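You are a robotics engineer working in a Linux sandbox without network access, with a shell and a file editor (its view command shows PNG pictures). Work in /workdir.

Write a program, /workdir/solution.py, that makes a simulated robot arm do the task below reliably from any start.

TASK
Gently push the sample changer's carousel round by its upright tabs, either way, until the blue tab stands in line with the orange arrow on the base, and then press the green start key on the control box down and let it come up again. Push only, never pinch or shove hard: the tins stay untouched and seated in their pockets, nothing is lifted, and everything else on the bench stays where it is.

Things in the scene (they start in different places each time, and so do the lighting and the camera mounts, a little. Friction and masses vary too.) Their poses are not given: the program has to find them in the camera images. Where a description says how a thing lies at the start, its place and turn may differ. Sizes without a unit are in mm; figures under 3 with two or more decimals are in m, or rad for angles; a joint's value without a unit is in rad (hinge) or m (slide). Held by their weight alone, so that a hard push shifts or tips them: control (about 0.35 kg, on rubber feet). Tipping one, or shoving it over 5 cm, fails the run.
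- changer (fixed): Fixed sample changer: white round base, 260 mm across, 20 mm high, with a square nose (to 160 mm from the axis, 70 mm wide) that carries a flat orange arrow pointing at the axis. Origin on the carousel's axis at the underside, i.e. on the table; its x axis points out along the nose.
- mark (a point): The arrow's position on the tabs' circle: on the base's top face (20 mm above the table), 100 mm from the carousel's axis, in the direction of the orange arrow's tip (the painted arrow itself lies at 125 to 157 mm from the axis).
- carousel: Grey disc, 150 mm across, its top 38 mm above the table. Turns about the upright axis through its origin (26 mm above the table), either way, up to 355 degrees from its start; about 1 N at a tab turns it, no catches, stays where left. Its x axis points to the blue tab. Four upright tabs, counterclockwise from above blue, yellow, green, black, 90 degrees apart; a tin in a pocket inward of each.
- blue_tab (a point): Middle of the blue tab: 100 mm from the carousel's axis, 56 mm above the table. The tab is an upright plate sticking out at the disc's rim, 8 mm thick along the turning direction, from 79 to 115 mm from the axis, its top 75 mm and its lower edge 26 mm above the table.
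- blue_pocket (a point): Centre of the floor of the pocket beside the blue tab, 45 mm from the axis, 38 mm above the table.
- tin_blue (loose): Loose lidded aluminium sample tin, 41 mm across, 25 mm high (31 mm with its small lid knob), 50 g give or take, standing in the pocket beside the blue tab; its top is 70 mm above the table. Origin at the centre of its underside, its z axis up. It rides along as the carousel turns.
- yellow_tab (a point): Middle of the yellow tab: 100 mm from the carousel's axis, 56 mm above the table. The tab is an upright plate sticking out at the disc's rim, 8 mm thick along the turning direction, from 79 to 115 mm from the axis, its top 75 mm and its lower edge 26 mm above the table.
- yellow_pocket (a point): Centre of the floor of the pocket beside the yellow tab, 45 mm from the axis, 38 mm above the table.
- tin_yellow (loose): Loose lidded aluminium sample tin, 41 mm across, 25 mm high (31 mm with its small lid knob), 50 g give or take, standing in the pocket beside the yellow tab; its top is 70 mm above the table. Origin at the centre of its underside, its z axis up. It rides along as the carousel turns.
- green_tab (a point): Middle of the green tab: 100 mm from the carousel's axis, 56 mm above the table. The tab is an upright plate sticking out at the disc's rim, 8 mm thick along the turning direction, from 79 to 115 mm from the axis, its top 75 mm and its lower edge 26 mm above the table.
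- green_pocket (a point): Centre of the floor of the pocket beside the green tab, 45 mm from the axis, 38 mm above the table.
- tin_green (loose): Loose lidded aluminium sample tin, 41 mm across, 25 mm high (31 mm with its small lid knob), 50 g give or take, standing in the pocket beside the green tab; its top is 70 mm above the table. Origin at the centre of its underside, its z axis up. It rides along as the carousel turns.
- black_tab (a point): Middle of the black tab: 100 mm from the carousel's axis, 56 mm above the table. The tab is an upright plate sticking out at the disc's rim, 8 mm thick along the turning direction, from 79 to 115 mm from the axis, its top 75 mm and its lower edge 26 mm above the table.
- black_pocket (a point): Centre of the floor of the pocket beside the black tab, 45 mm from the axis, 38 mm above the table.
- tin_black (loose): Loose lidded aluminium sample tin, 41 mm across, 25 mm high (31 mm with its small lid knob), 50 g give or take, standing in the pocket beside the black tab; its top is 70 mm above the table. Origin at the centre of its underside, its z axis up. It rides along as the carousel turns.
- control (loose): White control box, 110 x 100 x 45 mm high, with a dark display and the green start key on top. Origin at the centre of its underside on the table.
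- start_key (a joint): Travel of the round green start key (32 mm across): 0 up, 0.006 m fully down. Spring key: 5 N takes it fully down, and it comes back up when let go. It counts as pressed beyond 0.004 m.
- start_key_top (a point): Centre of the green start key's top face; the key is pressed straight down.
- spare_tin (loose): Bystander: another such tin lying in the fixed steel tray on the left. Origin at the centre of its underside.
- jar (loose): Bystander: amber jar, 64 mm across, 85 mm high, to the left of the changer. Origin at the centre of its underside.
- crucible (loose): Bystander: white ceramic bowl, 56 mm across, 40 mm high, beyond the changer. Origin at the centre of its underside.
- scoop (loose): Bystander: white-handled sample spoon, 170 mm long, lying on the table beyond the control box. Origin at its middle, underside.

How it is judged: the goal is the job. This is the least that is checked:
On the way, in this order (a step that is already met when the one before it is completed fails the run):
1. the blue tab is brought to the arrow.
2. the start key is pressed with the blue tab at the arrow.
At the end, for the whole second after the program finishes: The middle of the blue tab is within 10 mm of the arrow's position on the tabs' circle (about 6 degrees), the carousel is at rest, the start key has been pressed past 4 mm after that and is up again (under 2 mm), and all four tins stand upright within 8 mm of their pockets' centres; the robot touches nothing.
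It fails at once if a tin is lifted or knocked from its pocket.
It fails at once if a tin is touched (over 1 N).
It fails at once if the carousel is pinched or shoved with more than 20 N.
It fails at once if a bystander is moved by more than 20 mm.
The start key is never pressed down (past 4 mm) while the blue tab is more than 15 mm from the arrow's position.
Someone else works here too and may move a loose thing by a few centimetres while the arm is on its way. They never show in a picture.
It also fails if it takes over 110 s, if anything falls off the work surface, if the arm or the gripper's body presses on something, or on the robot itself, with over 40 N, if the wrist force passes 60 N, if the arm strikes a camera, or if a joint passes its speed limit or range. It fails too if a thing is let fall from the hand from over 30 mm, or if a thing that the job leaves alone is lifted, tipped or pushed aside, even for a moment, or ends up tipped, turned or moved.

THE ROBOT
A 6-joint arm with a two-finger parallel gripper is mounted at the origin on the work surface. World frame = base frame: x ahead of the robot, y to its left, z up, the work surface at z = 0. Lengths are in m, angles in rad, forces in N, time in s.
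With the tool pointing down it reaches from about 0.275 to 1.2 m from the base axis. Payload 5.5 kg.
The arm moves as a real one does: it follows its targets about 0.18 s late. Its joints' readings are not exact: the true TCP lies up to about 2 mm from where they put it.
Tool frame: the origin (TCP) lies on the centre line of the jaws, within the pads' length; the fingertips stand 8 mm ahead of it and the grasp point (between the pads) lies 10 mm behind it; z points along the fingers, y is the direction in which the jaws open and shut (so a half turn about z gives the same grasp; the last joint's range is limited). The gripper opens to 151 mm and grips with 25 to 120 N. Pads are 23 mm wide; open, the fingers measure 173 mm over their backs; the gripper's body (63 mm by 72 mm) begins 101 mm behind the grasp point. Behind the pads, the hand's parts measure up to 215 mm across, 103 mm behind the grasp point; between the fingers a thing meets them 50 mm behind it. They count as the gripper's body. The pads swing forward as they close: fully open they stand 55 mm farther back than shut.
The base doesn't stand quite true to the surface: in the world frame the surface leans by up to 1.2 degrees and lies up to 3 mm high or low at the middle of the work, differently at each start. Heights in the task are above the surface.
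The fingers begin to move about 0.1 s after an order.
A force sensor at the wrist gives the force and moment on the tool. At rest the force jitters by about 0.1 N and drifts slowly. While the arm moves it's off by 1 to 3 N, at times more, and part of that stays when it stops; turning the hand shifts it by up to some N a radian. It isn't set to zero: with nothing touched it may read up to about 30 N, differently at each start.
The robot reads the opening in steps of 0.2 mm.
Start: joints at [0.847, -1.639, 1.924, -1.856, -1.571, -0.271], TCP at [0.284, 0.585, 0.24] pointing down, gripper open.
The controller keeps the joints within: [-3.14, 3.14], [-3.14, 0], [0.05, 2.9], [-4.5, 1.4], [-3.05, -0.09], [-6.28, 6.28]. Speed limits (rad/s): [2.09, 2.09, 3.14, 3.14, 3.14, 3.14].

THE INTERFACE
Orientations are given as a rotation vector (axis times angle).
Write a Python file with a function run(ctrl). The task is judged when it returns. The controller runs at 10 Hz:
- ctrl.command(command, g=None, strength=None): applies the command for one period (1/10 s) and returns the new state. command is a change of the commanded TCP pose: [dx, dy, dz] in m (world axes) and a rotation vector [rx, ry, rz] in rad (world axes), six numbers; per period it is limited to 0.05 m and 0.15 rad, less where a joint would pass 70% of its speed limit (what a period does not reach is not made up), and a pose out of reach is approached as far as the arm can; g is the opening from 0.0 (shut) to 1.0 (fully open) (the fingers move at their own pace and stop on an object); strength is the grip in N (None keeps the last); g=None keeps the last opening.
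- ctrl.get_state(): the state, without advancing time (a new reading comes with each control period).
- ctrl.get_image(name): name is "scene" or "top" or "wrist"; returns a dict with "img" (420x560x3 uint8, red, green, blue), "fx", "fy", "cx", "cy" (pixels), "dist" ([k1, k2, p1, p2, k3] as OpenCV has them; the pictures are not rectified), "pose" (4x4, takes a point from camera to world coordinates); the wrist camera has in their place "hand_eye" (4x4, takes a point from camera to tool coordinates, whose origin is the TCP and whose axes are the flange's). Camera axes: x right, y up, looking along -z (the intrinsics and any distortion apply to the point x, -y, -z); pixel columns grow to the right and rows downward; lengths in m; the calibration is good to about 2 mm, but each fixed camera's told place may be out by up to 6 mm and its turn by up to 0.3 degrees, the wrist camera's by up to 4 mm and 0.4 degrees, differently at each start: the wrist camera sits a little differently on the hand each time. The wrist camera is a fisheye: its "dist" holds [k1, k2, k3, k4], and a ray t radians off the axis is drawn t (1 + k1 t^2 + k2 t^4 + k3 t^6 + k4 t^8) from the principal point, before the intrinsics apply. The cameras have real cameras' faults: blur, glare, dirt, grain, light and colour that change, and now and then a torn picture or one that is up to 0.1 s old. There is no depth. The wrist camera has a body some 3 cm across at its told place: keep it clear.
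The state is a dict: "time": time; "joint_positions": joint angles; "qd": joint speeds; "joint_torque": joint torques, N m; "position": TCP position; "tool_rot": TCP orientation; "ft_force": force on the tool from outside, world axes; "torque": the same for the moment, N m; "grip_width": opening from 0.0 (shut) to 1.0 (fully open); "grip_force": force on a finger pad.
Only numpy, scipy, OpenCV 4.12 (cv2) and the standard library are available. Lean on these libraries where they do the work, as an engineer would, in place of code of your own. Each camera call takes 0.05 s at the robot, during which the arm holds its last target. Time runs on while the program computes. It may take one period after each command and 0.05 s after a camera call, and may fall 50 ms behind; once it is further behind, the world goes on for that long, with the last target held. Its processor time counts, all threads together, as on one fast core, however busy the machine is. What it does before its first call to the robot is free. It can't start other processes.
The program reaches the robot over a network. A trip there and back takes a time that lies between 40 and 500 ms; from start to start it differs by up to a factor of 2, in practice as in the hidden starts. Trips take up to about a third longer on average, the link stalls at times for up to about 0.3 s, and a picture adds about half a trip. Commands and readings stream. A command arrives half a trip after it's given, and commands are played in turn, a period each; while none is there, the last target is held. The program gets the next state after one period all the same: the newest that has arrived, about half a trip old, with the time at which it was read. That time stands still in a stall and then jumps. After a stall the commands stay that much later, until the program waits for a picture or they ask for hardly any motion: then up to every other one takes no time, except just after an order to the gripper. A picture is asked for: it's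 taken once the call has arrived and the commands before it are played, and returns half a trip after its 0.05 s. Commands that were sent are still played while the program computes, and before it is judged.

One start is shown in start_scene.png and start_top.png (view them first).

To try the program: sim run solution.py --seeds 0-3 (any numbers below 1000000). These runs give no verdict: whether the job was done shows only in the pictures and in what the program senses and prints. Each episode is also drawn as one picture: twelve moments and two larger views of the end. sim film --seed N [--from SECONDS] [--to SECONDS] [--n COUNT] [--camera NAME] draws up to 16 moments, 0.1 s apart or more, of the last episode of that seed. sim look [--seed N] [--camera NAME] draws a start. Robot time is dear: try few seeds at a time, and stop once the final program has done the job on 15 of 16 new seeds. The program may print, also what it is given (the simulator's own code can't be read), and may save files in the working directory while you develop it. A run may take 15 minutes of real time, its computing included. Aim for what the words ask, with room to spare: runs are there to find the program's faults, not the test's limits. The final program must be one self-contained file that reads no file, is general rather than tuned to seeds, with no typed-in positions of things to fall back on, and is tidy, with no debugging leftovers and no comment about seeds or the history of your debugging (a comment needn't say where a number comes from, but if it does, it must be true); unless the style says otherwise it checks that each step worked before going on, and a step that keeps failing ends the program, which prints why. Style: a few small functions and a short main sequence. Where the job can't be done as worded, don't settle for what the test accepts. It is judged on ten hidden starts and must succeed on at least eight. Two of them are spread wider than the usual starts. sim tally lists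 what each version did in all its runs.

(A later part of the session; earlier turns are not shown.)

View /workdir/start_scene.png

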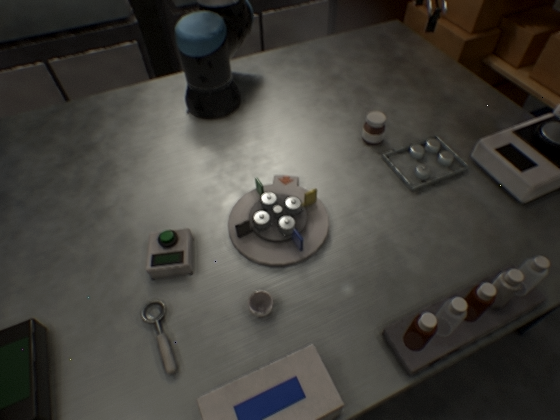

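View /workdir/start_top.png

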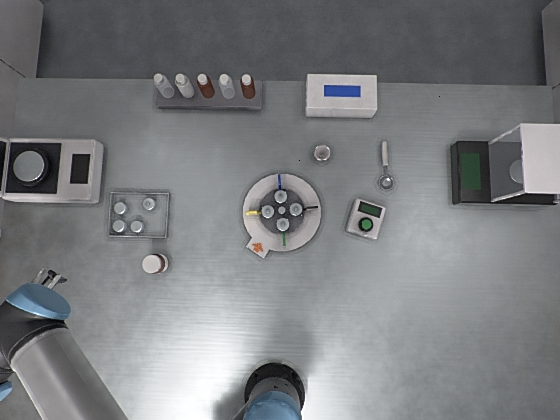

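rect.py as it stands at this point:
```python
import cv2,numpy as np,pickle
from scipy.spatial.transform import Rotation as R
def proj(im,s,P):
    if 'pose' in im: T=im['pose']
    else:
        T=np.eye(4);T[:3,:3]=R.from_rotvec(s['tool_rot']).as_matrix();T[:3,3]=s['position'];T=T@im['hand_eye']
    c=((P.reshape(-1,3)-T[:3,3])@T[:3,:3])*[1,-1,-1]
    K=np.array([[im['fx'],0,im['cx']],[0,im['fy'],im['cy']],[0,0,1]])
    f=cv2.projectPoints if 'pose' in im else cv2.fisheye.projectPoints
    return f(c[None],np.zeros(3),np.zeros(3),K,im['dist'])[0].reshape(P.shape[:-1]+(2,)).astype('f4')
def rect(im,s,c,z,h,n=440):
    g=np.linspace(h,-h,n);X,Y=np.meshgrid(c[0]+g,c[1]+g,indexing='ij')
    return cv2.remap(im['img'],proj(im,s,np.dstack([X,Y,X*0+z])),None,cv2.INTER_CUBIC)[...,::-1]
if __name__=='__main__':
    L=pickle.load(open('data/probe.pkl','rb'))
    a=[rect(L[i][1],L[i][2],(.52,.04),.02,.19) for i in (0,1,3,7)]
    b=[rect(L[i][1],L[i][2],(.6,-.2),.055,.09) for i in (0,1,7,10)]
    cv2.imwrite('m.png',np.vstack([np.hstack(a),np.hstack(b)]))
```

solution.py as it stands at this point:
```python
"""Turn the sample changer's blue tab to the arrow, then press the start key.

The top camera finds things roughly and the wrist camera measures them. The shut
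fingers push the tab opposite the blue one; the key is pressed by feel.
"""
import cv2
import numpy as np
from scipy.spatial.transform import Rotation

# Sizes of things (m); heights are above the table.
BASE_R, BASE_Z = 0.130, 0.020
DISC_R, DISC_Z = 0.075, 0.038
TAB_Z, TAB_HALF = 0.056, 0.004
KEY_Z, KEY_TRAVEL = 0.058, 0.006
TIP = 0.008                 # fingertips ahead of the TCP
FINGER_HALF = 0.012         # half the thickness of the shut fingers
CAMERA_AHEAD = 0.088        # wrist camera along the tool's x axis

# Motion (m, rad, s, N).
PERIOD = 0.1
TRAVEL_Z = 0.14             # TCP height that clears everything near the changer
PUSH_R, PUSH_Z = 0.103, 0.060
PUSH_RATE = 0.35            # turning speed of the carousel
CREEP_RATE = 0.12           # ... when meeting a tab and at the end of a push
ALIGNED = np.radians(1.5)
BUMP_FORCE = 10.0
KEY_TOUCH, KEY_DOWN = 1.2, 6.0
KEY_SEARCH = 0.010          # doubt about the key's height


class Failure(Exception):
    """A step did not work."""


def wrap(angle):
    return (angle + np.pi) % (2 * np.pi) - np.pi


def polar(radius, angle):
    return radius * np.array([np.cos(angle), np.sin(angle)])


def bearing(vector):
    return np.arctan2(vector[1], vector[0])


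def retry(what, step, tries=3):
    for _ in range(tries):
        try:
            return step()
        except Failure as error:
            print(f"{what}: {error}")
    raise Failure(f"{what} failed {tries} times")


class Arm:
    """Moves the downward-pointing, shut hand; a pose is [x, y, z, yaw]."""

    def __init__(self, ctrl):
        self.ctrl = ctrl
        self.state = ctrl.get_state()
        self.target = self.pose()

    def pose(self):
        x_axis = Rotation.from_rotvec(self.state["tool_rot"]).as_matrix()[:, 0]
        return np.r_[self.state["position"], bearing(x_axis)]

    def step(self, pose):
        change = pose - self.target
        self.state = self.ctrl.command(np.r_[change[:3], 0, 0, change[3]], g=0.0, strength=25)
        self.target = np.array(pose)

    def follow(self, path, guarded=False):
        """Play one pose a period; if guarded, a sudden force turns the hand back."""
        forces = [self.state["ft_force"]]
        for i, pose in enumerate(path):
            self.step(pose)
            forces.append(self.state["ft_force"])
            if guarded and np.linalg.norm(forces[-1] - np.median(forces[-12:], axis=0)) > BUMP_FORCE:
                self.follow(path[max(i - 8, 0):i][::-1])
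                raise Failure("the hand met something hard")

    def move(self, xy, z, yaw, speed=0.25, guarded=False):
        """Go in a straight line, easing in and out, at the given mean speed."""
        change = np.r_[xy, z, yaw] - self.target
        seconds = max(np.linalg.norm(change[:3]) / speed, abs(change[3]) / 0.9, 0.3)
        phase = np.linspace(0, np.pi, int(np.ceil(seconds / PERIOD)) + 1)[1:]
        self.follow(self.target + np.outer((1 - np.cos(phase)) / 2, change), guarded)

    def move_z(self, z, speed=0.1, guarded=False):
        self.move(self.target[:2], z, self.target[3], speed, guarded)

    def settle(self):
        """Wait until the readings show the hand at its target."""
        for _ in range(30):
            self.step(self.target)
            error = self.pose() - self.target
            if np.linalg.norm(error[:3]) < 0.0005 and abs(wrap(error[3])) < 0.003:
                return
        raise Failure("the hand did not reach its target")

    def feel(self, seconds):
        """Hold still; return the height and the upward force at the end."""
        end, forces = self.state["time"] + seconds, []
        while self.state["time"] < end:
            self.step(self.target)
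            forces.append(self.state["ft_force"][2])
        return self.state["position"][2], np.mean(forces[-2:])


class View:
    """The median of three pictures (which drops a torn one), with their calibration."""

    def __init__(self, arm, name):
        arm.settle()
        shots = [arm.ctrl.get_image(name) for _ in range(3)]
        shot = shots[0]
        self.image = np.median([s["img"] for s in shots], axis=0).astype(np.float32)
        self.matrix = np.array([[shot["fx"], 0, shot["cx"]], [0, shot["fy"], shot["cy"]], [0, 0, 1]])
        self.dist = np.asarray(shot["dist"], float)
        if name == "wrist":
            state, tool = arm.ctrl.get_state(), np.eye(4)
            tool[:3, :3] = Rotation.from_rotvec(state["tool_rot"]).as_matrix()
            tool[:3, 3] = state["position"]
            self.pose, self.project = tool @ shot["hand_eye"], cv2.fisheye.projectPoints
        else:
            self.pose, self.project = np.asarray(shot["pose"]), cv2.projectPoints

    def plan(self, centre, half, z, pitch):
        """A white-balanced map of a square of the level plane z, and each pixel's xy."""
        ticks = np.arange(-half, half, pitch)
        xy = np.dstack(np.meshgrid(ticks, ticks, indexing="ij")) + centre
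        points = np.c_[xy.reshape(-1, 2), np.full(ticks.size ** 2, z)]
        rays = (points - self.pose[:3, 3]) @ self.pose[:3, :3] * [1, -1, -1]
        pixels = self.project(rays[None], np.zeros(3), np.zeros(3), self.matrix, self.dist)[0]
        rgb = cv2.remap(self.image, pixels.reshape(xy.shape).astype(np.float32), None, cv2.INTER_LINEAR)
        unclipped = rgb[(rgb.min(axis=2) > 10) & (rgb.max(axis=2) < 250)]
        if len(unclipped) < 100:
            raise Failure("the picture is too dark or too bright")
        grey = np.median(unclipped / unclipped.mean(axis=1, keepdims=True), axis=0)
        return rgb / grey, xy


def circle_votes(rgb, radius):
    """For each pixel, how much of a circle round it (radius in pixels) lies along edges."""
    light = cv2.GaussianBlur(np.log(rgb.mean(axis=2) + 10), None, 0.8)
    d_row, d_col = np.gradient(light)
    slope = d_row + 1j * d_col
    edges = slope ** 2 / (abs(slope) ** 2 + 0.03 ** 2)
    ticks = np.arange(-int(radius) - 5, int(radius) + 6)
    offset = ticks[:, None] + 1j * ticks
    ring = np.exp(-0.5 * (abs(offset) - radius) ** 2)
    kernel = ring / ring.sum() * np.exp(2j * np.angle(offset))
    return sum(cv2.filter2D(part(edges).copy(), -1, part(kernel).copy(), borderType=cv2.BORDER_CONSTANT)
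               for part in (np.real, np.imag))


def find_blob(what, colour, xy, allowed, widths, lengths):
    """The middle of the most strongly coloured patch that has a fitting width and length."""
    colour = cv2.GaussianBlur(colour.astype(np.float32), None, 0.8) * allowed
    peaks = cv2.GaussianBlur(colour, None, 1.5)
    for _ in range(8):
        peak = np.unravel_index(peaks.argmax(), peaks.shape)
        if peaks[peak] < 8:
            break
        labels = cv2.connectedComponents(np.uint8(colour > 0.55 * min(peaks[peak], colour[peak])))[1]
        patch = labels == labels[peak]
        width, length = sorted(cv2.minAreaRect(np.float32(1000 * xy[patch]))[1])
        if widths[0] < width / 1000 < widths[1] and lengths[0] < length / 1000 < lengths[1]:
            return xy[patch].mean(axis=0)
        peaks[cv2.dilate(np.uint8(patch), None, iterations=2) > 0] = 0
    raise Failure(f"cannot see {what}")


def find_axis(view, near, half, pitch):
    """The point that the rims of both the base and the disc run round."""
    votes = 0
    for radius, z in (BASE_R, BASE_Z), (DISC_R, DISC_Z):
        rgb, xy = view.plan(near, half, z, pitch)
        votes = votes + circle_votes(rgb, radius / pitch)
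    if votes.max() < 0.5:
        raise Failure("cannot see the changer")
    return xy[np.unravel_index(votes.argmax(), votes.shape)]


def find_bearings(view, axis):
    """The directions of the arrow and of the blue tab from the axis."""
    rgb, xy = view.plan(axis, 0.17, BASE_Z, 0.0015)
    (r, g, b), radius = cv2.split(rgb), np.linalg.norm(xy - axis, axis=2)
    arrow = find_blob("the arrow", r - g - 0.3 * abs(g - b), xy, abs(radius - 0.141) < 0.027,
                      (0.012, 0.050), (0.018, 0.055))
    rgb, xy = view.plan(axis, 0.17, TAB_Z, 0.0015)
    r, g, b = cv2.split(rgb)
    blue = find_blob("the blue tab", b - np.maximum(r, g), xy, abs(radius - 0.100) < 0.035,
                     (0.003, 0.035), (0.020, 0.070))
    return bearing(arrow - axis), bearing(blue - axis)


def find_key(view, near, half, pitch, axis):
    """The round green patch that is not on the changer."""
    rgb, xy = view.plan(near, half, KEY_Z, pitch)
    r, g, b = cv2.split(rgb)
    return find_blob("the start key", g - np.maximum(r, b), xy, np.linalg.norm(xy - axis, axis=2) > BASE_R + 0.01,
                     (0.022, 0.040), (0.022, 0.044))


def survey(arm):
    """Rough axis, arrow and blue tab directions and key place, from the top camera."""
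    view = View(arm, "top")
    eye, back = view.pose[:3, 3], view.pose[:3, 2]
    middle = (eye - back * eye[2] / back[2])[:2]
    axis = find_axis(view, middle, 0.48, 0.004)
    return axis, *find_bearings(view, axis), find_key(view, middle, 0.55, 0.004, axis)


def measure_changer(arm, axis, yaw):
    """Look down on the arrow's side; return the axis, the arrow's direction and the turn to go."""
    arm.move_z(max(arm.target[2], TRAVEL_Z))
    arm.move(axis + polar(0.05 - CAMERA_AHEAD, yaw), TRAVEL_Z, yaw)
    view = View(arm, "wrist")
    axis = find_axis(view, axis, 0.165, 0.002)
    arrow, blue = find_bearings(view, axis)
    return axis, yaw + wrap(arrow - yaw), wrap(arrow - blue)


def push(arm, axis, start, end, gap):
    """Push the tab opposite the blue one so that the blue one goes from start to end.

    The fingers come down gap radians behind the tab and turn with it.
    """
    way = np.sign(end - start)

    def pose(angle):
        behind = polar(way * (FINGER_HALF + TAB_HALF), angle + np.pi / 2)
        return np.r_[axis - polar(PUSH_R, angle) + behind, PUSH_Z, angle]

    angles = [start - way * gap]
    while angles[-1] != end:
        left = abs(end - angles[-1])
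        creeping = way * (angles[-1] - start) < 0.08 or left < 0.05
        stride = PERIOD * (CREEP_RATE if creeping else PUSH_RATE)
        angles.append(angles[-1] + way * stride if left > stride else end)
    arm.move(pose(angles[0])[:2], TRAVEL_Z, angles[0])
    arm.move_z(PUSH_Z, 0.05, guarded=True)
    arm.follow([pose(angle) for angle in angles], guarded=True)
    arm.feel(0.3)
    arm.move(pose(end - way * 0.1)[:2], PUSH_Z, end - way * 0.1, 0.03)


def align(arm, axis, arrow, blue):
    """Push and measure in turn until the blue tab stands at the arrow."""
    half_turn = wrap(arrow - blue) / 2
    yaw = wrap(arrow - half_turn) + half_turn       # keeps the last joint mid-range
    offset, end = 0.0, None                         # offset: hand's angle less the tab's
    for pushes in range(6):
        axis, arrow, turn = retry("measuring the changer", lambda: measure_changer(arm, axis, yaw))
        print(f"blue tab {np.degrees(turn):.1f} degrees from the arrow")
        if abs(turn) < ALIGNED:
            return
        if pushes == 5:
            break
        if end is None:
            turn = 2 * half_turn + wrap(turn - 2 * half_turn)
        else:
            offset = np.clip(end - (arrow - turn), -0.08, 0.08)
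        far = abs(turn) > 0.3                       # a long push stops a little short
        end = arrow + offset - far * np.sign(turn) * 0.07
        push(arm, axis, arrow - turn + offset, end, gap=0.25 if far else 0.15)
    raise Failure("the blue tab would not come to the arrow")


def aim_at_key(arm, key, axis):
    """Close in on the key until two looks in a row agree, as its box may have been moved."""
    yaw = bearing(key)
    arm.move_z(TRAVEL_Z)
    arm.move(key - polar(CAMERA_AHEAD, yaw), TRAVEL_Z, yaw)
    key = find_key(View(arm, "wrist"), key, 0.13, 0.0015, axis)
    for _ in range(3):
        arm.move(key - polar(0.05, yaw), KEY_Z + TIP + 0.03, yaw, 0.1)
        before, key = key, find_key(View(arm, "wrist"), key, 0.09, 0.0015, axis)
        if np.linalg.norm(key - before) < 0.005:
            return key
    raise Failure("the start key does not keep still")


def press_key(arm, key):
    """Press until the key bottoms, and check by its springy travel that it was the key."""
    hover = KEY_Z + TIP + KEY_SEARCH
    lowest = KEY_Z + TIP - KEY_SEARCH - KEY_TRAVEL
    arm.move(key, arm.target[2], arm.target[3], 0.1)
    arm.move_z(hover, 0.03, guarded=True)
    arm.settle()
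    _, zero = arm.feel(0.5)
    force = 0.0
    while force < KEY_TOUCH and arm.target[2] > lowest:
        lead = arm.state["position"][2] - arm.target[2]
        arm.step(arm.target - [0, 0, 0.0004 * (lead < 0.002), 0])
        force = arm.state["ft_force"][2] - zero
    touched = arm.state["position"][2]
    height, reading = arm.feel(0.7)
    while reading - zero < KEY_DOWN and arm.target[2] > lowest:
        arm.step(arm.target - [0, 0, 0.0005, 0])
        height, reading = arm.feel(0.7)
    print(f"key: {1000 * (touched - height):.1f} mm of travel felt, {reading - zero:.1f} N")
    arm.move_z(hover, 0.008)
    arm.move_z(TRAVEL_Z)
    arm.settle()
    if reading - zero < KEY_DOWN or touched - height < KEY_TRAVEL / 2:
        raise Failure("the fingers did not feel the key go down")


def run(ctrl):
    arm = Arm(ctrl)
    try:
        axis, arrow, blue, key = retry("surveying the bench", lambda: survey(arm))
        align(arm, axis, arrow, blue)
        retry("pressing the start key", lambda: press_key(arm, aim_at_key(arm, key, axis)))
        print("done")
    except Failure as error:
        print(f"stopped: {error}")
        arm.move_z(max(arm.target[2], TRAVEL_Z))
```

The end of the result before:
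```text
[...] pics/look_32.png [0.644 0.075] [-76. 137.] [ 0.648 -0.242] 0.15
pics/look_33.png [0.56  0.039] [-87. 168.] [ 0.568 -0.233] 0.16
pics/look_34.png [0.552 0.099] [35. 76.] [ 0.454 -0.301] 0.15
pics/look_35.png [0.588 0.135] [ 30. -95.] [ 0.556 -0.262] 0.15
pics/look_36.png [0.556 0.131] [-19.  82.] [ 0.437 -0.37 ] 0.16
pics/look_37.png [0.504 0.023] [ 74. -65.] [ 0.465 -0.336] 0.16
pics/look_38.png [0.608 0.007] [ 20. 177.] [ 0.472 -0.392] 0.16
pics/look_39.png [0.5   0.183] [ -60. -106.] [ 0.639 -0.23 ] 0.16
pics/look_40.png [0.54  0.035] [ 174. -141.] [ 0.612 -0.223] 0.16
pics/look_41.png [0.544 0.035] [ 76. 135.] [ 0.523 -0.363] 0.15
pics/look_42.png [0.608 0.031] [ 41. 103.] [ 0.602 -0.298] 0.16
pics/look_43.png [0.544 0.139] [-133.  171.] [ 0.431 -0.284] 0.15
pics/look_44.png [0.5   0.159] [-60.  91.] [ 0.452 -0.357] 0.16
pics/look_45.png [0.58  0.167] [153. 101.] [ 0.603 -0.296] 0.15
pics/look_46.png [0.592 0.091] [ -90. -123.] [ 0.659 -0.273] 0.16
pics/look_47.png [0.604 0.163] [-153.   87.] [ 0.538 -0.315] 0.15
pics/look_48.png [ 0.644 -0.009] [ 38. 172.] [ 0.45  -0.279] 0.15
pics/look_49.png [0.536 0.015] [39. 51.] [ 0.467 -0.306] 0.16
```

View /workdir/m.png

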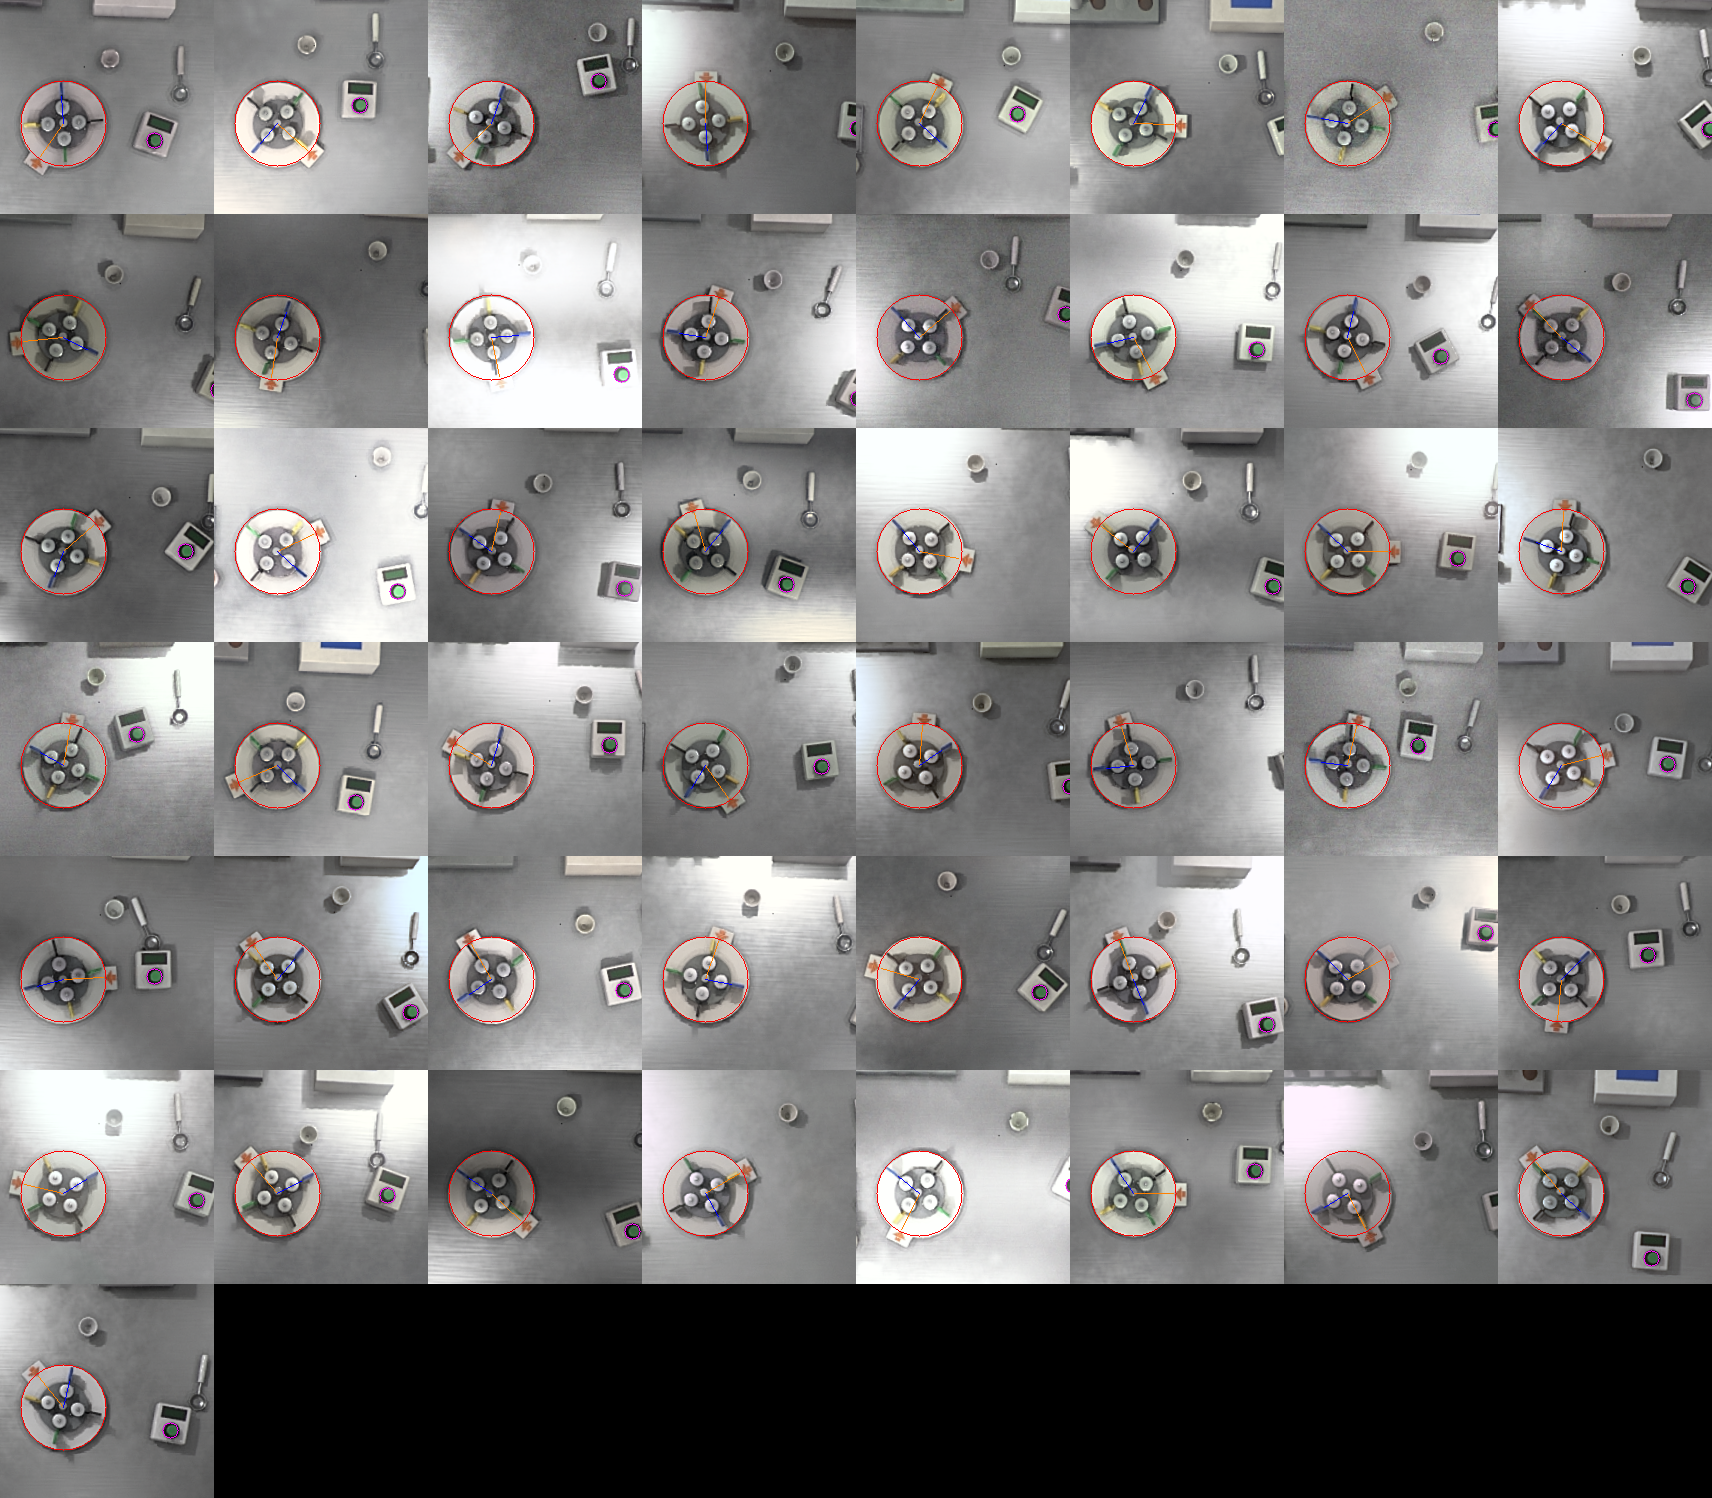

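```bash
cd /workdir; python3 - <<'E'
s=open('solution.py').read()
a=s.index('def find_bearings'); b=s.index('def find_key')
s=s[:a]+'''def find_arrow(view, axis):
    """The direction of the orange arrow from the axis."""
    rgb, xy = view.plan(axis, 0.17, BASE_Z, 0.0015)
    r, g, b = cv2.split(rgb)
    ring = abs(np.linalg.norm(xy - axis, axis=2) - ARROW_R) < 0.027
    return bearing(find_blob("the arrow", r - g - 0.3 * abs(g - b), xy, ring,
                             (0.012, 0.050), (0.018, 0.055)) - axis)


def find_blue(view, axis):
    """The direction of the blue tab from the axis."""
    rgb, xy = view.plan(axis, 0.17, TAB_Z, 0.0015)
    r, g, b = cv2.split(rgb)
    ring = abs(np.linalg.norm(xy - axis, axis=2) - TAB_R) < 0.035
    return bearing(find_blob("the blue tab", b - np.maximum(r, g), xy, ring,
                             (0.003, 0.035), (0.020, 0.070)) - axis)


'''+s[b:]
s=s.replace("TAB_Z, TAB_HALF = 0.056, 0.004","ARROW_R = 0.141\nTAB_R, TAB_Z, TAB_HALF = 0.100, 0.056, 0.004")
s=s.replace("*find_bearings(view, axis),","find_arrow(view, axis), find_blue(view, axis),")
a=s.index('def measure_changer'); b=s.index('def push')
s=s[:a]+'''def measure(arm, axis, yaw, *finders):
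    """Look down on the changer's side at yaw; return the axis and the directions asked for."""
    def look():
        view = View(arm, "wrist")
        centre = find_axis(view, axis, 0.165, 0.002)
        return centre, *(yaw + wrap(find(view, centre) - yaw) for find in finders)

    arm.move_z(max(arm.target[2], TRAVEL_Z))
    arm.move(axis + polar(0.05 - CAMERA_AHEAD, yaw), TRAVEL_Z, yaw)
    return retry("measuring the changer", look)


'''+s[b:]
a=s.index('def align'); b=s.index('def aim_at_key')
s=s[:a]+'''def align(arm, axis, arrow, blue):
    """Push the blue tab to just short of the arrow, then measure and nudge it into line."""
    half_turn = wrap(arrow - blue) / 2
    halfway = wrap(blue + half_turn)                # keeps the last joint mid-range
    arrow = halfway + half_turn
    axis, blue = measure(arm, axis, halfway - half_turn, find_blue)
    end = arrow - np.sign(arrow - blue) * 0.07
    for _ in range(5):
        push(arm, axis, blue, end)
        _, arrow, seen = measure(arm, axis, arrow, find_arrow, find_blue)
        print(f"blue tab {np.degrees(arrow - seen):.1f} degrees from the arrow")
        if abs(arrow - seen) < ALIGNED:
            return
        offset = np.clip(end - seen, -0.08, 0.08)   # the hand's angle less the tab's
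        blue, end = seen + offset, arrow + offset
    raise Failure("the blue tab would not come to the arrow")


'''+s[b:]
s=s.replace("def push(arm, axis, start, end, gap):","def push(arm, axis, start, end):").replace("come down gap radians behind","come down well behind").replace("way * gap]","way * 0.2]")
open('solution.py','w').write(s)
E
cat solution.py tail.py > dev.py; sim run dev.py --seeds 1
```

```text
seed 1: ran (53.03 s, 0.35 s of it while the program computed)
  peaks (forces smoothed over 0.04 s; joint_speed as a share of its limit): {'wrist_N': 10.88, 'joint_speed': 0.54}
  printed:
    blue tab 6.0 degrees from the arrow
    blue tab -0.3 degrees from the arrow
    key: 6.0 mm of travel felt, 9.6 N
    done
    log ee4dcd06
seed 1 drawn, picture: /workdir/pics/film_2_1.png
1 run
```

View /workdir/pics/film_2_1.png

```bash
cd /workdir; cat > t2.py <<'E'
import pickle,sys,numpy as np,cv2
from rect import *
S,I=pickle.load(open(f'data/{sys.argv[1]}.pkl','rb'))
for c,s in S:
    if s['position'][2]<.085: print('%.2f'%s['time'],np.round(s['position']*1000,1),np.round(s['ft_force']-S[0][1]['ft_force'],1),np.round(c[2]*1000,2))
T=[]
for n,im,s in I[3::3]:
    Rm=R.from_rotvec(s['tool_rot']).as_matrix()
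    T.append(rect(im,s,(s['position']+Rm[:,0]*.045)[:2],.04,.19))
while len(T)%3:T.append(T[0]*0)
cv2.imwrite('m.png',np.vstack([np.hstack(T[i:i+3]) for i in range(0,len(T),3)]))
E
python3 t2.py ee4dcd06
```

View /workdir/m.png

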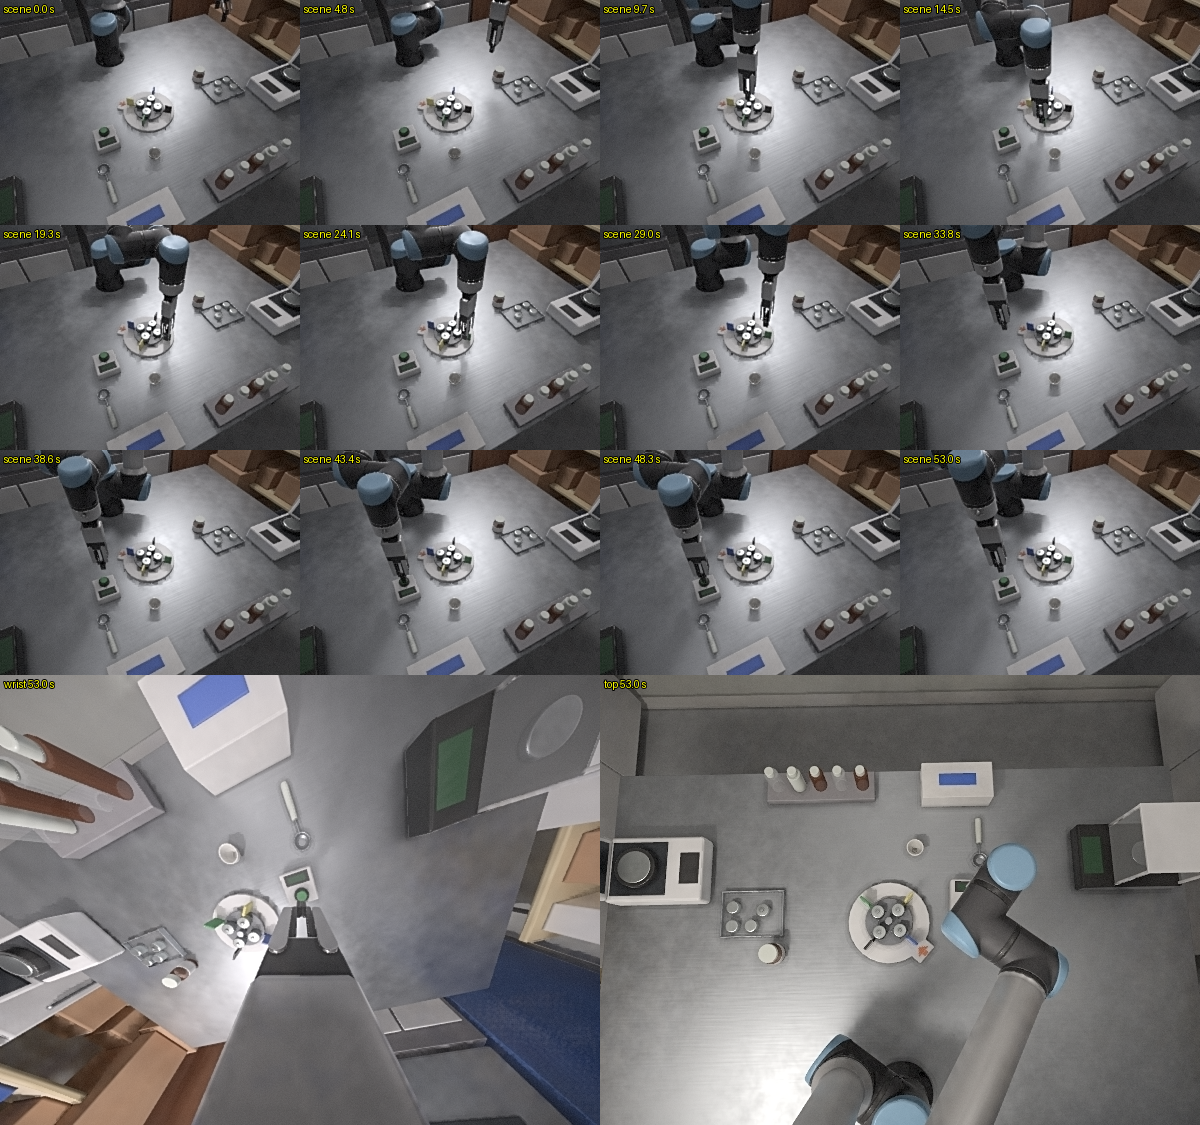

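```text
11.38 [574.4 -64.6  79.1] [1.4 2.5 0.3] -2.02
11.47 [574.4 -64.6  73.4] [ 1.1  1.9 -0.4] -0.68
11.57 [574.3 -64.5  68.6] [ 0.9  2.2 -0.1] 0.0
11.68 [574.3 -64.5  64.7] [ 0.8  1.8 -0.3] 0.0
11.78 [574.3 -64.5  62.2] [ 1.   2.5 -0.3] 0.0
11.88 [574.3 -64.5  60.8] [0.8 2.1 0.1] 0.0
11.97 [574.5 -64.4  60.3] [0.8 1.7 0.1] 0.0
12.07 [575.1 -64.1  60.1] [ 1.1  2.2 -0.2] 0.0
12.18 [576.1 -63.6  60. ] [0.6 2.3 0.1] 0.0
12.28 [577.1 -62.9  60. ] [0.8 2.4 0. ] 0.0
12.38 [578.1 -62.3  60. ] [ 0.7  2.  -0.1] 0.0
12.47 [579.2 -61.7  60. ] [0.6 2.4 0.3] 0.0
12.57 [580.3 -61.   60. ] [0.8 2.6 0.6] 0.0
12.68 [581.3 -60.3  60. ] [0.9 2.7 0.8] 0.0
12.78 [582.3 -59.6  60. ] [0.6 2.4 0.3] 0.0
12.88 [583.4 -58.9  60. ] [ 1.   2.6 -0.1] 0.0
12.97 [584.4 -58.2  60. ] [1.1 2.4 0.2] 0.0
13.07 [585.4 -57.4  60. ] [0.7 2.9 0.2] 0.0
13.18 [586.4 -56.7  60. ] [0.7 2.7 0.2] 0.0
13.28 [587.4 -55.9  60. ] [0.9 2.8 0.1] 0.0
13.38 [588.4 -55.1  60. ] [0.9 2.9 0.2] 0.0
13.47 [589.3 -54.3  60. ] [0.5 2.5 0.3] 0.0
13.57 [590.3 -53.5  60. ] [0.6 2.5 0.1] 0.0
13.68 [591.2 -52.7  60. ] [0.8 2.5 0.1] 0.0
13.78 [592.2 -51.9  60. ] [ 1.   2.8 -0.2] 0.0
13.88 [593.1 -51.1  60. ] [1.  2.6 0.1] 0.0
13.97 [594.1 -50.2  60. ] [0.9 2.7 0.2] 0.0
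14.07 [595.  -49.4  60. ] [0.5 2.5 0.2] 0.0
14.18 [595.9 -48.6  60. ] [0.8 2.1 0.3] 0.0
14.28 [596.7 -47.7  60. ] [ 0.5  1.9 -0.2] 0.0
14.38 [597.9 -46.6  60. ] [ 0.2  1.6 -0. ] 0.0
14.47 [599.8 -44.6  60. ] [ 0.3  2.3 -0.6] 0.0
14.57 [601.9 -42.2  60. ] [ 0.4  2.4 -0.4] 0.0
14.68 [604.3 -39.5  60. ] [ 1.2  2.  -0.5] 0.0
14.78 [606.5 -36.6  60. ] [ 1.2  2.  -0.7] 0.0
14.88 [608.6 -33.8  60. ] [0.9 1.9 0.2] 0.0
14.97 [610.7 -30.7  60. ] [0.9 1.8 0. ] 0.0
15.07 [612.6 -27.6  60. ] [1.1 2.1 0.1] 0.0
15.18 [614.4 -24.5  60. ] [ 0.7  2.1 -0.5] 0.0
15.28 [616.2 -21.2  60. ] [ 0.3  2.9 -0.6] 0.0
15.38 [617.8 -18.   60.1] [ 1.3  1.7 -0.3] 0.0
15.47 [619.3 -14.7  60.1] [0.6 2.  0.1] 0.0
15.57 [620.6 -11.3  60. ] [ 0.2  2.4 -0.3] 0.0
15.68 [621.9  -7.9  60.1] [ 0.2  2.8 -0.2] 0.0
15.78 [623.1  -4.4  60.1] [ 0.7  2.8 -1.1] 0.0
15.88 [624.1  -0.9  60.1] [ 0.3  2.4 -0.2] 0.0
15.97 [625.    2.7  60.1] [0.5 2.3 0.1] 0.0
16.07 [625.7   6.2  60.1] [ 0.2  2.3 -0.6] 0.0
16.18 [626.4   9.8  60.1] [-0.   3.3  0.1] 0.0
16.27 [626.9  13.4  60.1] [ 0.7  3.5 -0.2] 0.0
16.38 [627.3  17.   60.1] [0.5 2.7 0.4] 0.0
16.48 [627.6  20.7  60.1] [ 0.   3.1 -0.5] 0.0
16.57 [627.7  24.3  60.1] [ 0.5  3.4 -0.2] 0.0
16.68 [627.8  28.   60.1] [0.  3.  0.2] 0.0
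16.77 [627.6  31.6  60.1] [ 0.5  3.  -0.1] 0.0
16.88 [627.3  35.2  60.1] [ 0.1  3.3 -0.2] 0.0
16.98 [627.   38.8  60.1] [-0.1  3.   0.3] 0.0
17.07 [626.5  42.5  60.1] [ 0.   3.1 -0.4] 0.0
17.18 [625.9  46.1  60.1] [ 0.5  3.8 -0.2] 0.0
17.27 [625.1  49.6  60.1] [-0.2  3.1  0.2] 0.0
17.38 [624.2  53.2  60.1] [-0.2  3.  -0.5] 0.0
17.48 [623.3  56.7  60.1] [0.2 3.5 0.2] 0.0
17.57 [622.2  60.2  60.1] [-0.4  3.7 -0. ] 0.0
17.68 [620.9  63.6  60.1] [-0.5  3.5  0.1] 0.0
17.77 [619.5  67.   60.2] [-0.6  3.6  0.4] 0.0
17.88 [618.1  70.3  60.1] [0.  3.5 0.5] 0.0
17.98 [616.5  73.6  60.1] [-0.5  3.7  0.4] 0.0
18.07 [614.7  76.8  60.1] [-0.1  4.3  0.9] 0.0
18.18 [613.   80.   60.2] [-0.4  3.6  0.6] 0.0
18.27 [611.2  82.8  60.1] [-0.4  4.1  0.6] 0.0
18.38 [610.   84.6  60.1] [-0.8  3.6  1. ] 0.0
18.48 [609.4  85.6  60.1] [-1.1  3.6  1. ] 0.0
18.57 [609.1  86.   60.2] [-1.   3.8  0.6] 0.0
18.68 [609.   86.1  60.2] [-0.9  3.5  0.5] 0.0
18.77 [609.   86.   60.1] [-2.  4. -0.] 0.0
18.88 [609.5  85.   60. ] [-2.1  4.   0.3] 2.41
18.98 [610.9  82.9  60. ] [-1.8  4.4  0.1] 6.95
19.07 [612.5  80.3  60. ] [-1.8  3.5 -0.2] 10.64
19.18 [613.5  78.6  60.3] [-2.   3.6 -0.1] 13.05
19.27 [613.9  77.9  62.4] [-1.1  3.8 -0.8] 13.89
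19.38 [614.1  77.6  67.7] [-1.6  3.6 -0.7] 13.05
19.48 [614.2  77.5  76.4] [-1.8  3.8 -0.7] 10.64
24.12 [619.   68.2  79.1] [-1.4  3.8  0.3] -2.02
24.23 [618.9  68.1  73.3] [-1.7  4.3  0.2] -0.68
24.32 [619.   68.1  68.6] [-1.2  3.7  0.2] 0.0
24.43 [618.9  68.2  64.8] [-1.2  3.8 -0.2] 0.0
24.52 [618.9  68.1  62.2] [-1.   4.1 -0.5] 0.0
24.62 [618.9  68.1  60.8] [-1.5  4.3 -0.3] 0.0
24.73 [618.8  68.3  60.3] [-1.1  4.2  0.3] 0.0
24.82 [618.6  69.   60.1] [-1.3  4.2 -0. ] 0.0
24.93 [618.1  69.9  60. ] [-1.4  4.1 -0.1] 0.0
25.02 [617.6  71.   60. ] [-1.1  3.9  0.2] 0.0
25.12 [617.1  72.1  60. ] [-1.2  4.1  0.2] 0.0
25.23 [616.5  73.3  60. ] [-1.6  3.9  0.2] 0.0
25.32 [616.   74.4  60. ] [-1.1  3.9  0.3] 0.0
25.43 [615.4  75.5  60. ] [-1.9  4.   0.4] 0.0
25.52 [614.8  76.6  60. ] [-1.4  3.8 -0.2] 0.0
25.62 [614.2  77.7  60. ] [-1.3  3.7 -0.1] 0.0
25.73 [613.6  78.7  60. ] [-1.3  3.7 -0. ] 0.0
25.82 [612.9  79.8  60. ] [-1.5  3.9  0.2] 0.0
25.93 [612.3  80.9  60. ] [-1.2  4.2  0.1] 0.0
26.02 [611.6  82.   60. ] [-1.5  3.8 -0.1] 0.0
26.12 [611.  83.  60.] [-1.7  4.  -0.2] 0.0
26.23 [610.3  84.   60. ] [-1.5  4.  -0. ] 0.0
26.32 [609.5  85.1  59.9] [-1.2  4.1  0.1] 0.0
26.43 [608.9  86.1  60. ] [-1.2  2.8 -0.4] 0.0
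26.52 [608.2  87.1  60. ] [-1.3  3.2 -0.5] 0.0
26.62 [607.5  88.1  60.1] [-1.3  3.4 -0.4] 0.0
26.73 [606.7  89.1  60.1] [-1.3  3.4 -0.1] 0.0
26.82 [606.   90.1  60.1] [-1.4  3.5  0. ] 0.0
26.93 [605.3  91.1  60.1] [-1.   3.7  0.6] 0.0
27.02 [604.5  92.1  60.1] [-0.9  4.   0. ] 0.0
27.12 [603.7  93.   60.1] [-1.1  3.3  0.4] 0.0
27.23 [603.   93.9  60.1] [-1.   3.7  0. ] 0.0
27.32 [602.5  94.4  60.1] [-1.   3.8  0. ] 0.0
27.43 [602.3  94.7  60.1] [-0.9  3.9  0.2] 0.0
27.52 [602.3  94.8  60.1] [-1.3  3.7  0.2] 0.0
27.62 [602.3  94.6  60.1] [-2.   3.9  0. ] 0.0
27.73 [603.   93.7  60. ] [-2.1  4.3 -0.1] 2.41
27.82 [604.5  91.7  60. ] [-2.6  4.1  0.6] 6.95
27.93 [606.4  89.3  60. ] [-2.2  3.8  0.4] 10.64
28.02 [607.6  87.7  60.3] [-1.7  4.1 -0.2] 13.05
28.12 [608.   87.   62.4] [-1.5  4.  -0.3] 13.89
28.23 [608.2  86.8  67.7] [-1.4  4.  -0.3] 13.05
28.32 [608.4  86.7  76.4] [-1.5  3.3 -0.4] 10.64
39.65 [ 576.9 -213.8   81.8] [-2.4  0.4  0. ] 0.0
39.75 [ 576.9 -213.8   78.8] [-2.8  0.5  0.2] 0.0
39.85 [ 576.8 -213.8   77.1] [-3.1  0.4 -0.1] 0.0
39.95 [ 576.9 -213.8   76.4] [-3.   0.   0.1] 0.0
40.05 [ 576.9 -213.8   76.1] [-3.   0.2  0.3] 0.0
40.15 [ 576.9 -213.8   76. ] [-3.   0.3  0.4] 0.0
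40.25 [ 576.9 -213.8   76. ] [-2.9  0.3  0.4] 0.0
40.35 [ 576.9 -213.8   76. ] [-3.1  0.1  0.3] 0.0
40.45 [ 576.9 -213.8   76. ] [-3.3  0.4  0.2] 0.0
40.55 [ 576.9 -213.8   76. ] [-2.9  0.3  0.4] -0.4
40.65 [ 576.9 -213.8   76. ] [-3.2  0.4  0.4] -0.4
40.75 [ 576.9 -213.8   76. ] [-3.1  0.3  0.4] -0.4
40.85 [ 576.9 -213.8   76. ] [-3.1  0.3  0.3] -0.4
40.95 [ 576.9 -213.8   75.7] [-3.1 -0.1  0.5] -0.4
41.05 [ 576.9 -213.9   75.4] [-3.6  0.8  1.9] -0.4
41.15 [ 576.9 -213.9   75.1] [-3.6  0.6  2.2] 0.0
41.25 [ 576.9 -213.9   74.7] [-3.6  0.8  2.4] 0.0
41.35 [ 576.9 -213.9   74.2] [-3.8  1.   3. ] 0.0
41.45 [ 576.9 -213.8   73.9] [-4.1  0.6  3. ] 0.0
41.55 [ 576.9 -213.9   73.8] [-4.3  0.9  3.1] 0.0
41.65 [ 576.9 -213.9   73.7] [-4.4  0.9  2.9] 0.0
41.75 [ 576.9 -213.9   73.7] [-4.3  0.8  3.1] 0.0
41.85 [ 576.9 -213.9   73.7] [-4.2  1.1  2.9] -0.5
41.95 [ 576.9 -213.9   73.7] [-4.3  1.   2.9] 0.0
42.05 [ 576.9 -213.8   73.7] [-4.1  1.   3. ] 0.0
42.15 [ 576.9 -213.9   73.6] [-4.3  1.1  3.3] 0.0
42.25 [ 576.9 -213.8   73.4] [-4.4  0.9  3. ] 0.0
42.35 [ 576.9 -213.9   73.2] [-4.4  0.9  3.3] 0.0
42.45 [ 576.9 -213.8   73.2] [-4.5  0.9  3.4] 0.0
42.55 [ 576.9 -213.8   73.2] [-4.2  1.   3.2] 0.0
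42.65 [ 576.9 -213.9   73.2] [-4.5  0.7  3.2] 0.0
42.75 [ 576.9 -213.9   73.2] [-4.4  0.8  3.1] -0.5
42.85 [ 576.9 -213.9   73.2] [-4.5  0.7  3.3] 0.0
42.95 [ 576.9 -213.8   73.2] [-4.5  1.1  3.2] 0.0
43.05 [ 576.9 -213.8   73.1] [-4.6  0.8  3.3] 0.0
43.15 [ 576.9 -213.9   72.9] [-4.7  1.   3.4] 0.0
43.25 [ 576.9 -213.9   72.8] [-4.7  1.2  3.4] 0.0
43.35 [ 576.9 -213.9   72.8] [-4.7  1.   3.4] 0.0
43.45 [ 576.9 -213.9   72.7] [-4.6  1.1  3.1] 0.0
43.55 [ 576.9 -213.8   72.7] [-4.7  1.2  3.3] -0.5
43.65 [ 576.9 -213.9   72.7] [-4.5  1.1  3.4] 0.0
43.75 [ 576.9 -213.9   72.7] [-4.5  1.   3.2] 0.0
43.85 [ 576.9 -213.9   72.6] [-4.4  1.2  3.5] 0.0
43.95 [ 576.9 -213.8   72.4] [-4.4  0.8  3.5] 0.0
44.05 [ 576.9 -213.8   72.3] [-5.   1.   3.9] 0.0
44.15 [ 576.9 -213.8   72.2] [-4.7  1.2  3.7] 0.0
44.25 [ 576.9 -213.9   72.2] [-4.7  1.1  3.7] 0.0
44.35 [ 576.9 -213.9   72.2] [-5.   1.1  3.6] -0.5
44.45 [ 576.9 -213.9   72.2] [-4.8  1.1  3.8] 0.0
44.55 [ 576.9 -213.8   72.2] [-4.7  1.1  3.7] 0.0
44.65 [ 576.9 -213.9   72.2] [-4.8  1.1  3.9] 0.0
44.75 [ 576.9 -213.8   71.9] [-4.9  1.1  3.8] 0.0
44.85 [ 576.9 -213.9   71.8] [-4.9  0.9  3.8] 0.0
44.95 [ 576.9 -213.8   71.8] [-4.9  0.9  3.8] 0.0
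45.05 [ 576.9 -213.8   71.7] [-4.8  0.8  3.9] 0.0
45.15 [ 576.9 -213.9   71.7] [-5.   1.   3.8] 0.0
45.25 [ 576.9 -213.9   71.7] [-4.9  0.8  4. ] -0.5
45.35 [ 576.9 -213.9   71.8] [-4.9  1.   4.1] 0.0
45.45 [ 576.9 -213.9   71.7] [-4.9  0.9  3.7] 0.0
45.55 [ 576.9 -213.9   71.6] [-5.2  1.   4. ] 0.0
45.65 [ 576.9 -213.9   71.5] [-5.1  1.1  4.1] 0.0
45.75 [ 576.9 -213.9   71.3] [-5.1  0.9  4.1] 0.0
45.85 [ 576.9 -213.9   71.3] [-5.2  1.1  4. ] 0.0
45.95 [ 576.9 -213.9   71.2] [-5.2  0.8  4.2] 0.0
46.05 [ 576.9 -213.9   71.3] [-5.2  1.1  4.3] -0.5
46.15 [ 576.9 -213.9   71.2] [-5.   0.9  4.1] 0.0
46.25 [ 576.9 -213.9   71.2] [-5.3  0.8  4.2] 0.0
46.35 [ 576.9 -213.9   71.2] [-5.1  0.9  4.3] 0.0
46.45 [ 576.9 -213.8   70.9] [-5.6  0.9  4.5] 0.0
46.55 [ 576.9 -213.9   70.8] [-5.2  0.9  4.7] 0.0
46.65 [ 576.9 -213.9   70.8] [-5.2  0.7  4.3] 0.0
46.75 [ 576.9 -213.9   70.7] [-5.3  0.9  4.6] 0.0
46.85 [ 576.9 -213.9   70.7] [-5.4  0.8  4.4] -0.5
46.95 [ 576.9 -213.8   70.7] [-5.3  1.   4.3] 0.0
47.05 [ 576.9 -213.8   70.7] [-5.3  0.8  4.5] 0.0
47.15 [ 576.9 -213.8   70.7] [-5.3  0.9  4.4] 0.0
47.25 [ 576.9 -213.8   70.4] [-5.4  1.2  4.6] 0.0
47.35 [ 576.9 -213.9   70.3] [-5.6  1.   4.8] 0.0
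47.45 [ 576.9 -213.9   70.3] [-5.6  1.   4.8] 0.0
47.55 [ 576.9 -213.9   70.3] [-5.5  0.9  4.7] 0.0
47.65 [ 576.8 -213.8   70.2] [-5.4  1.1  4.8] 0.0
47.75 [ 576.9 -213.8   70.2] [-5.4  0.8  4.6] -0.5
47.85 [ 576.9 -213.8   70.3] [-5.4  1.   4.7] 0.0
47.95 [ 576.9 -213.9   70.2] [-5.7  1.1  4.7] 0.0
48.05 [ 576.9 -213.9   70.2] [-5.4  0.8  5. ] 0.0
48.15 [ 576.9 -213.9   69.9] [-5.4  0.9  5. ] 0.0
48.25 [ 576.9 -213.9   69.8] [-5.6  1.   5.1] 0.0
48.35 [ 576.9 -213.9   69.8] [-5.4  1.   5. ] 0.0
48.45 [ 576.9 -213.9   69.7] [-5.5  0.9  5.1] 0.0
48.55 [ 576.9 -213.8   69.7] [-5.6  1.1  5.1] -0.5
48.65 [ 576.9 -213.9   69.8] [-5.5  1.   5. ] 0.0
48.75 [ 576.9 -213.9   69.8] [-5.5  1.3  5.3] 0.0
48.85 [ 576.9 -213.8   69.7] [-5.5  1.   5.3] 0.0
48.95 [ 576.9 -213.9   69.4] [-6.6  1.4  7.5] 0.0
49.05 [ 576.9 -213.9   69.5] [-7.2  2.1  9.3] 0.0
49.15 [ 576.9 -213.9   69.4] [-7.8  2.2  9.7] 0.0
49.25 [ 576.9 -213.9   69.4] [-7.8  2.1 10. ] 0.0
49.35 [ 576.9 -213.9   69.4] [-7.8  2.1  9.9] 0.21
49.45 [ 576.9 -213.9   69.4] [-7.7  2.2 10.1] 0.6
49.55 [ 576.9 -213.9   69.5] [-7.7  2.2 10.2] 0.92
49.65 [ 576.9 -213.9   69.5] [-7.4  2.3  9.1] 1.13
49.75 [ 576.9 -213.9   69.6] [-5.6  0.9  5.4] 1.2
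49.85 [ 576.9 -213.9   70. ] [-5.3  0.9  5.1] 1.13
49.95 [ 576.8 -213.9   70.7] [-5.4  1.   4.8] 0.92
50.05 [ 576.9 -213.8   71.6] [-5.  1.  4.] 0.6
50.15 [ 576.9 -213.8   72.7] [-4.5  0.8  3.3] 0.21
50.25 [ 576.9 -213.8   73.8] [-4.   1.   2.8] 3.17
50.35 [ 576.9 -213.8   74.7] [-4.   0.7  2.2] 8.88
50.45 [ 576.9 -213.8   75.4] [-3.8  0.8  1.9] 12.83
50.55 [ 576.8 -213.8   76.2] [-2.8 -0.2  0.4] 14.24
50.65 [ 576.7 -213.7   79. ] [-2.7  0.3 -0.2] 12.83
```

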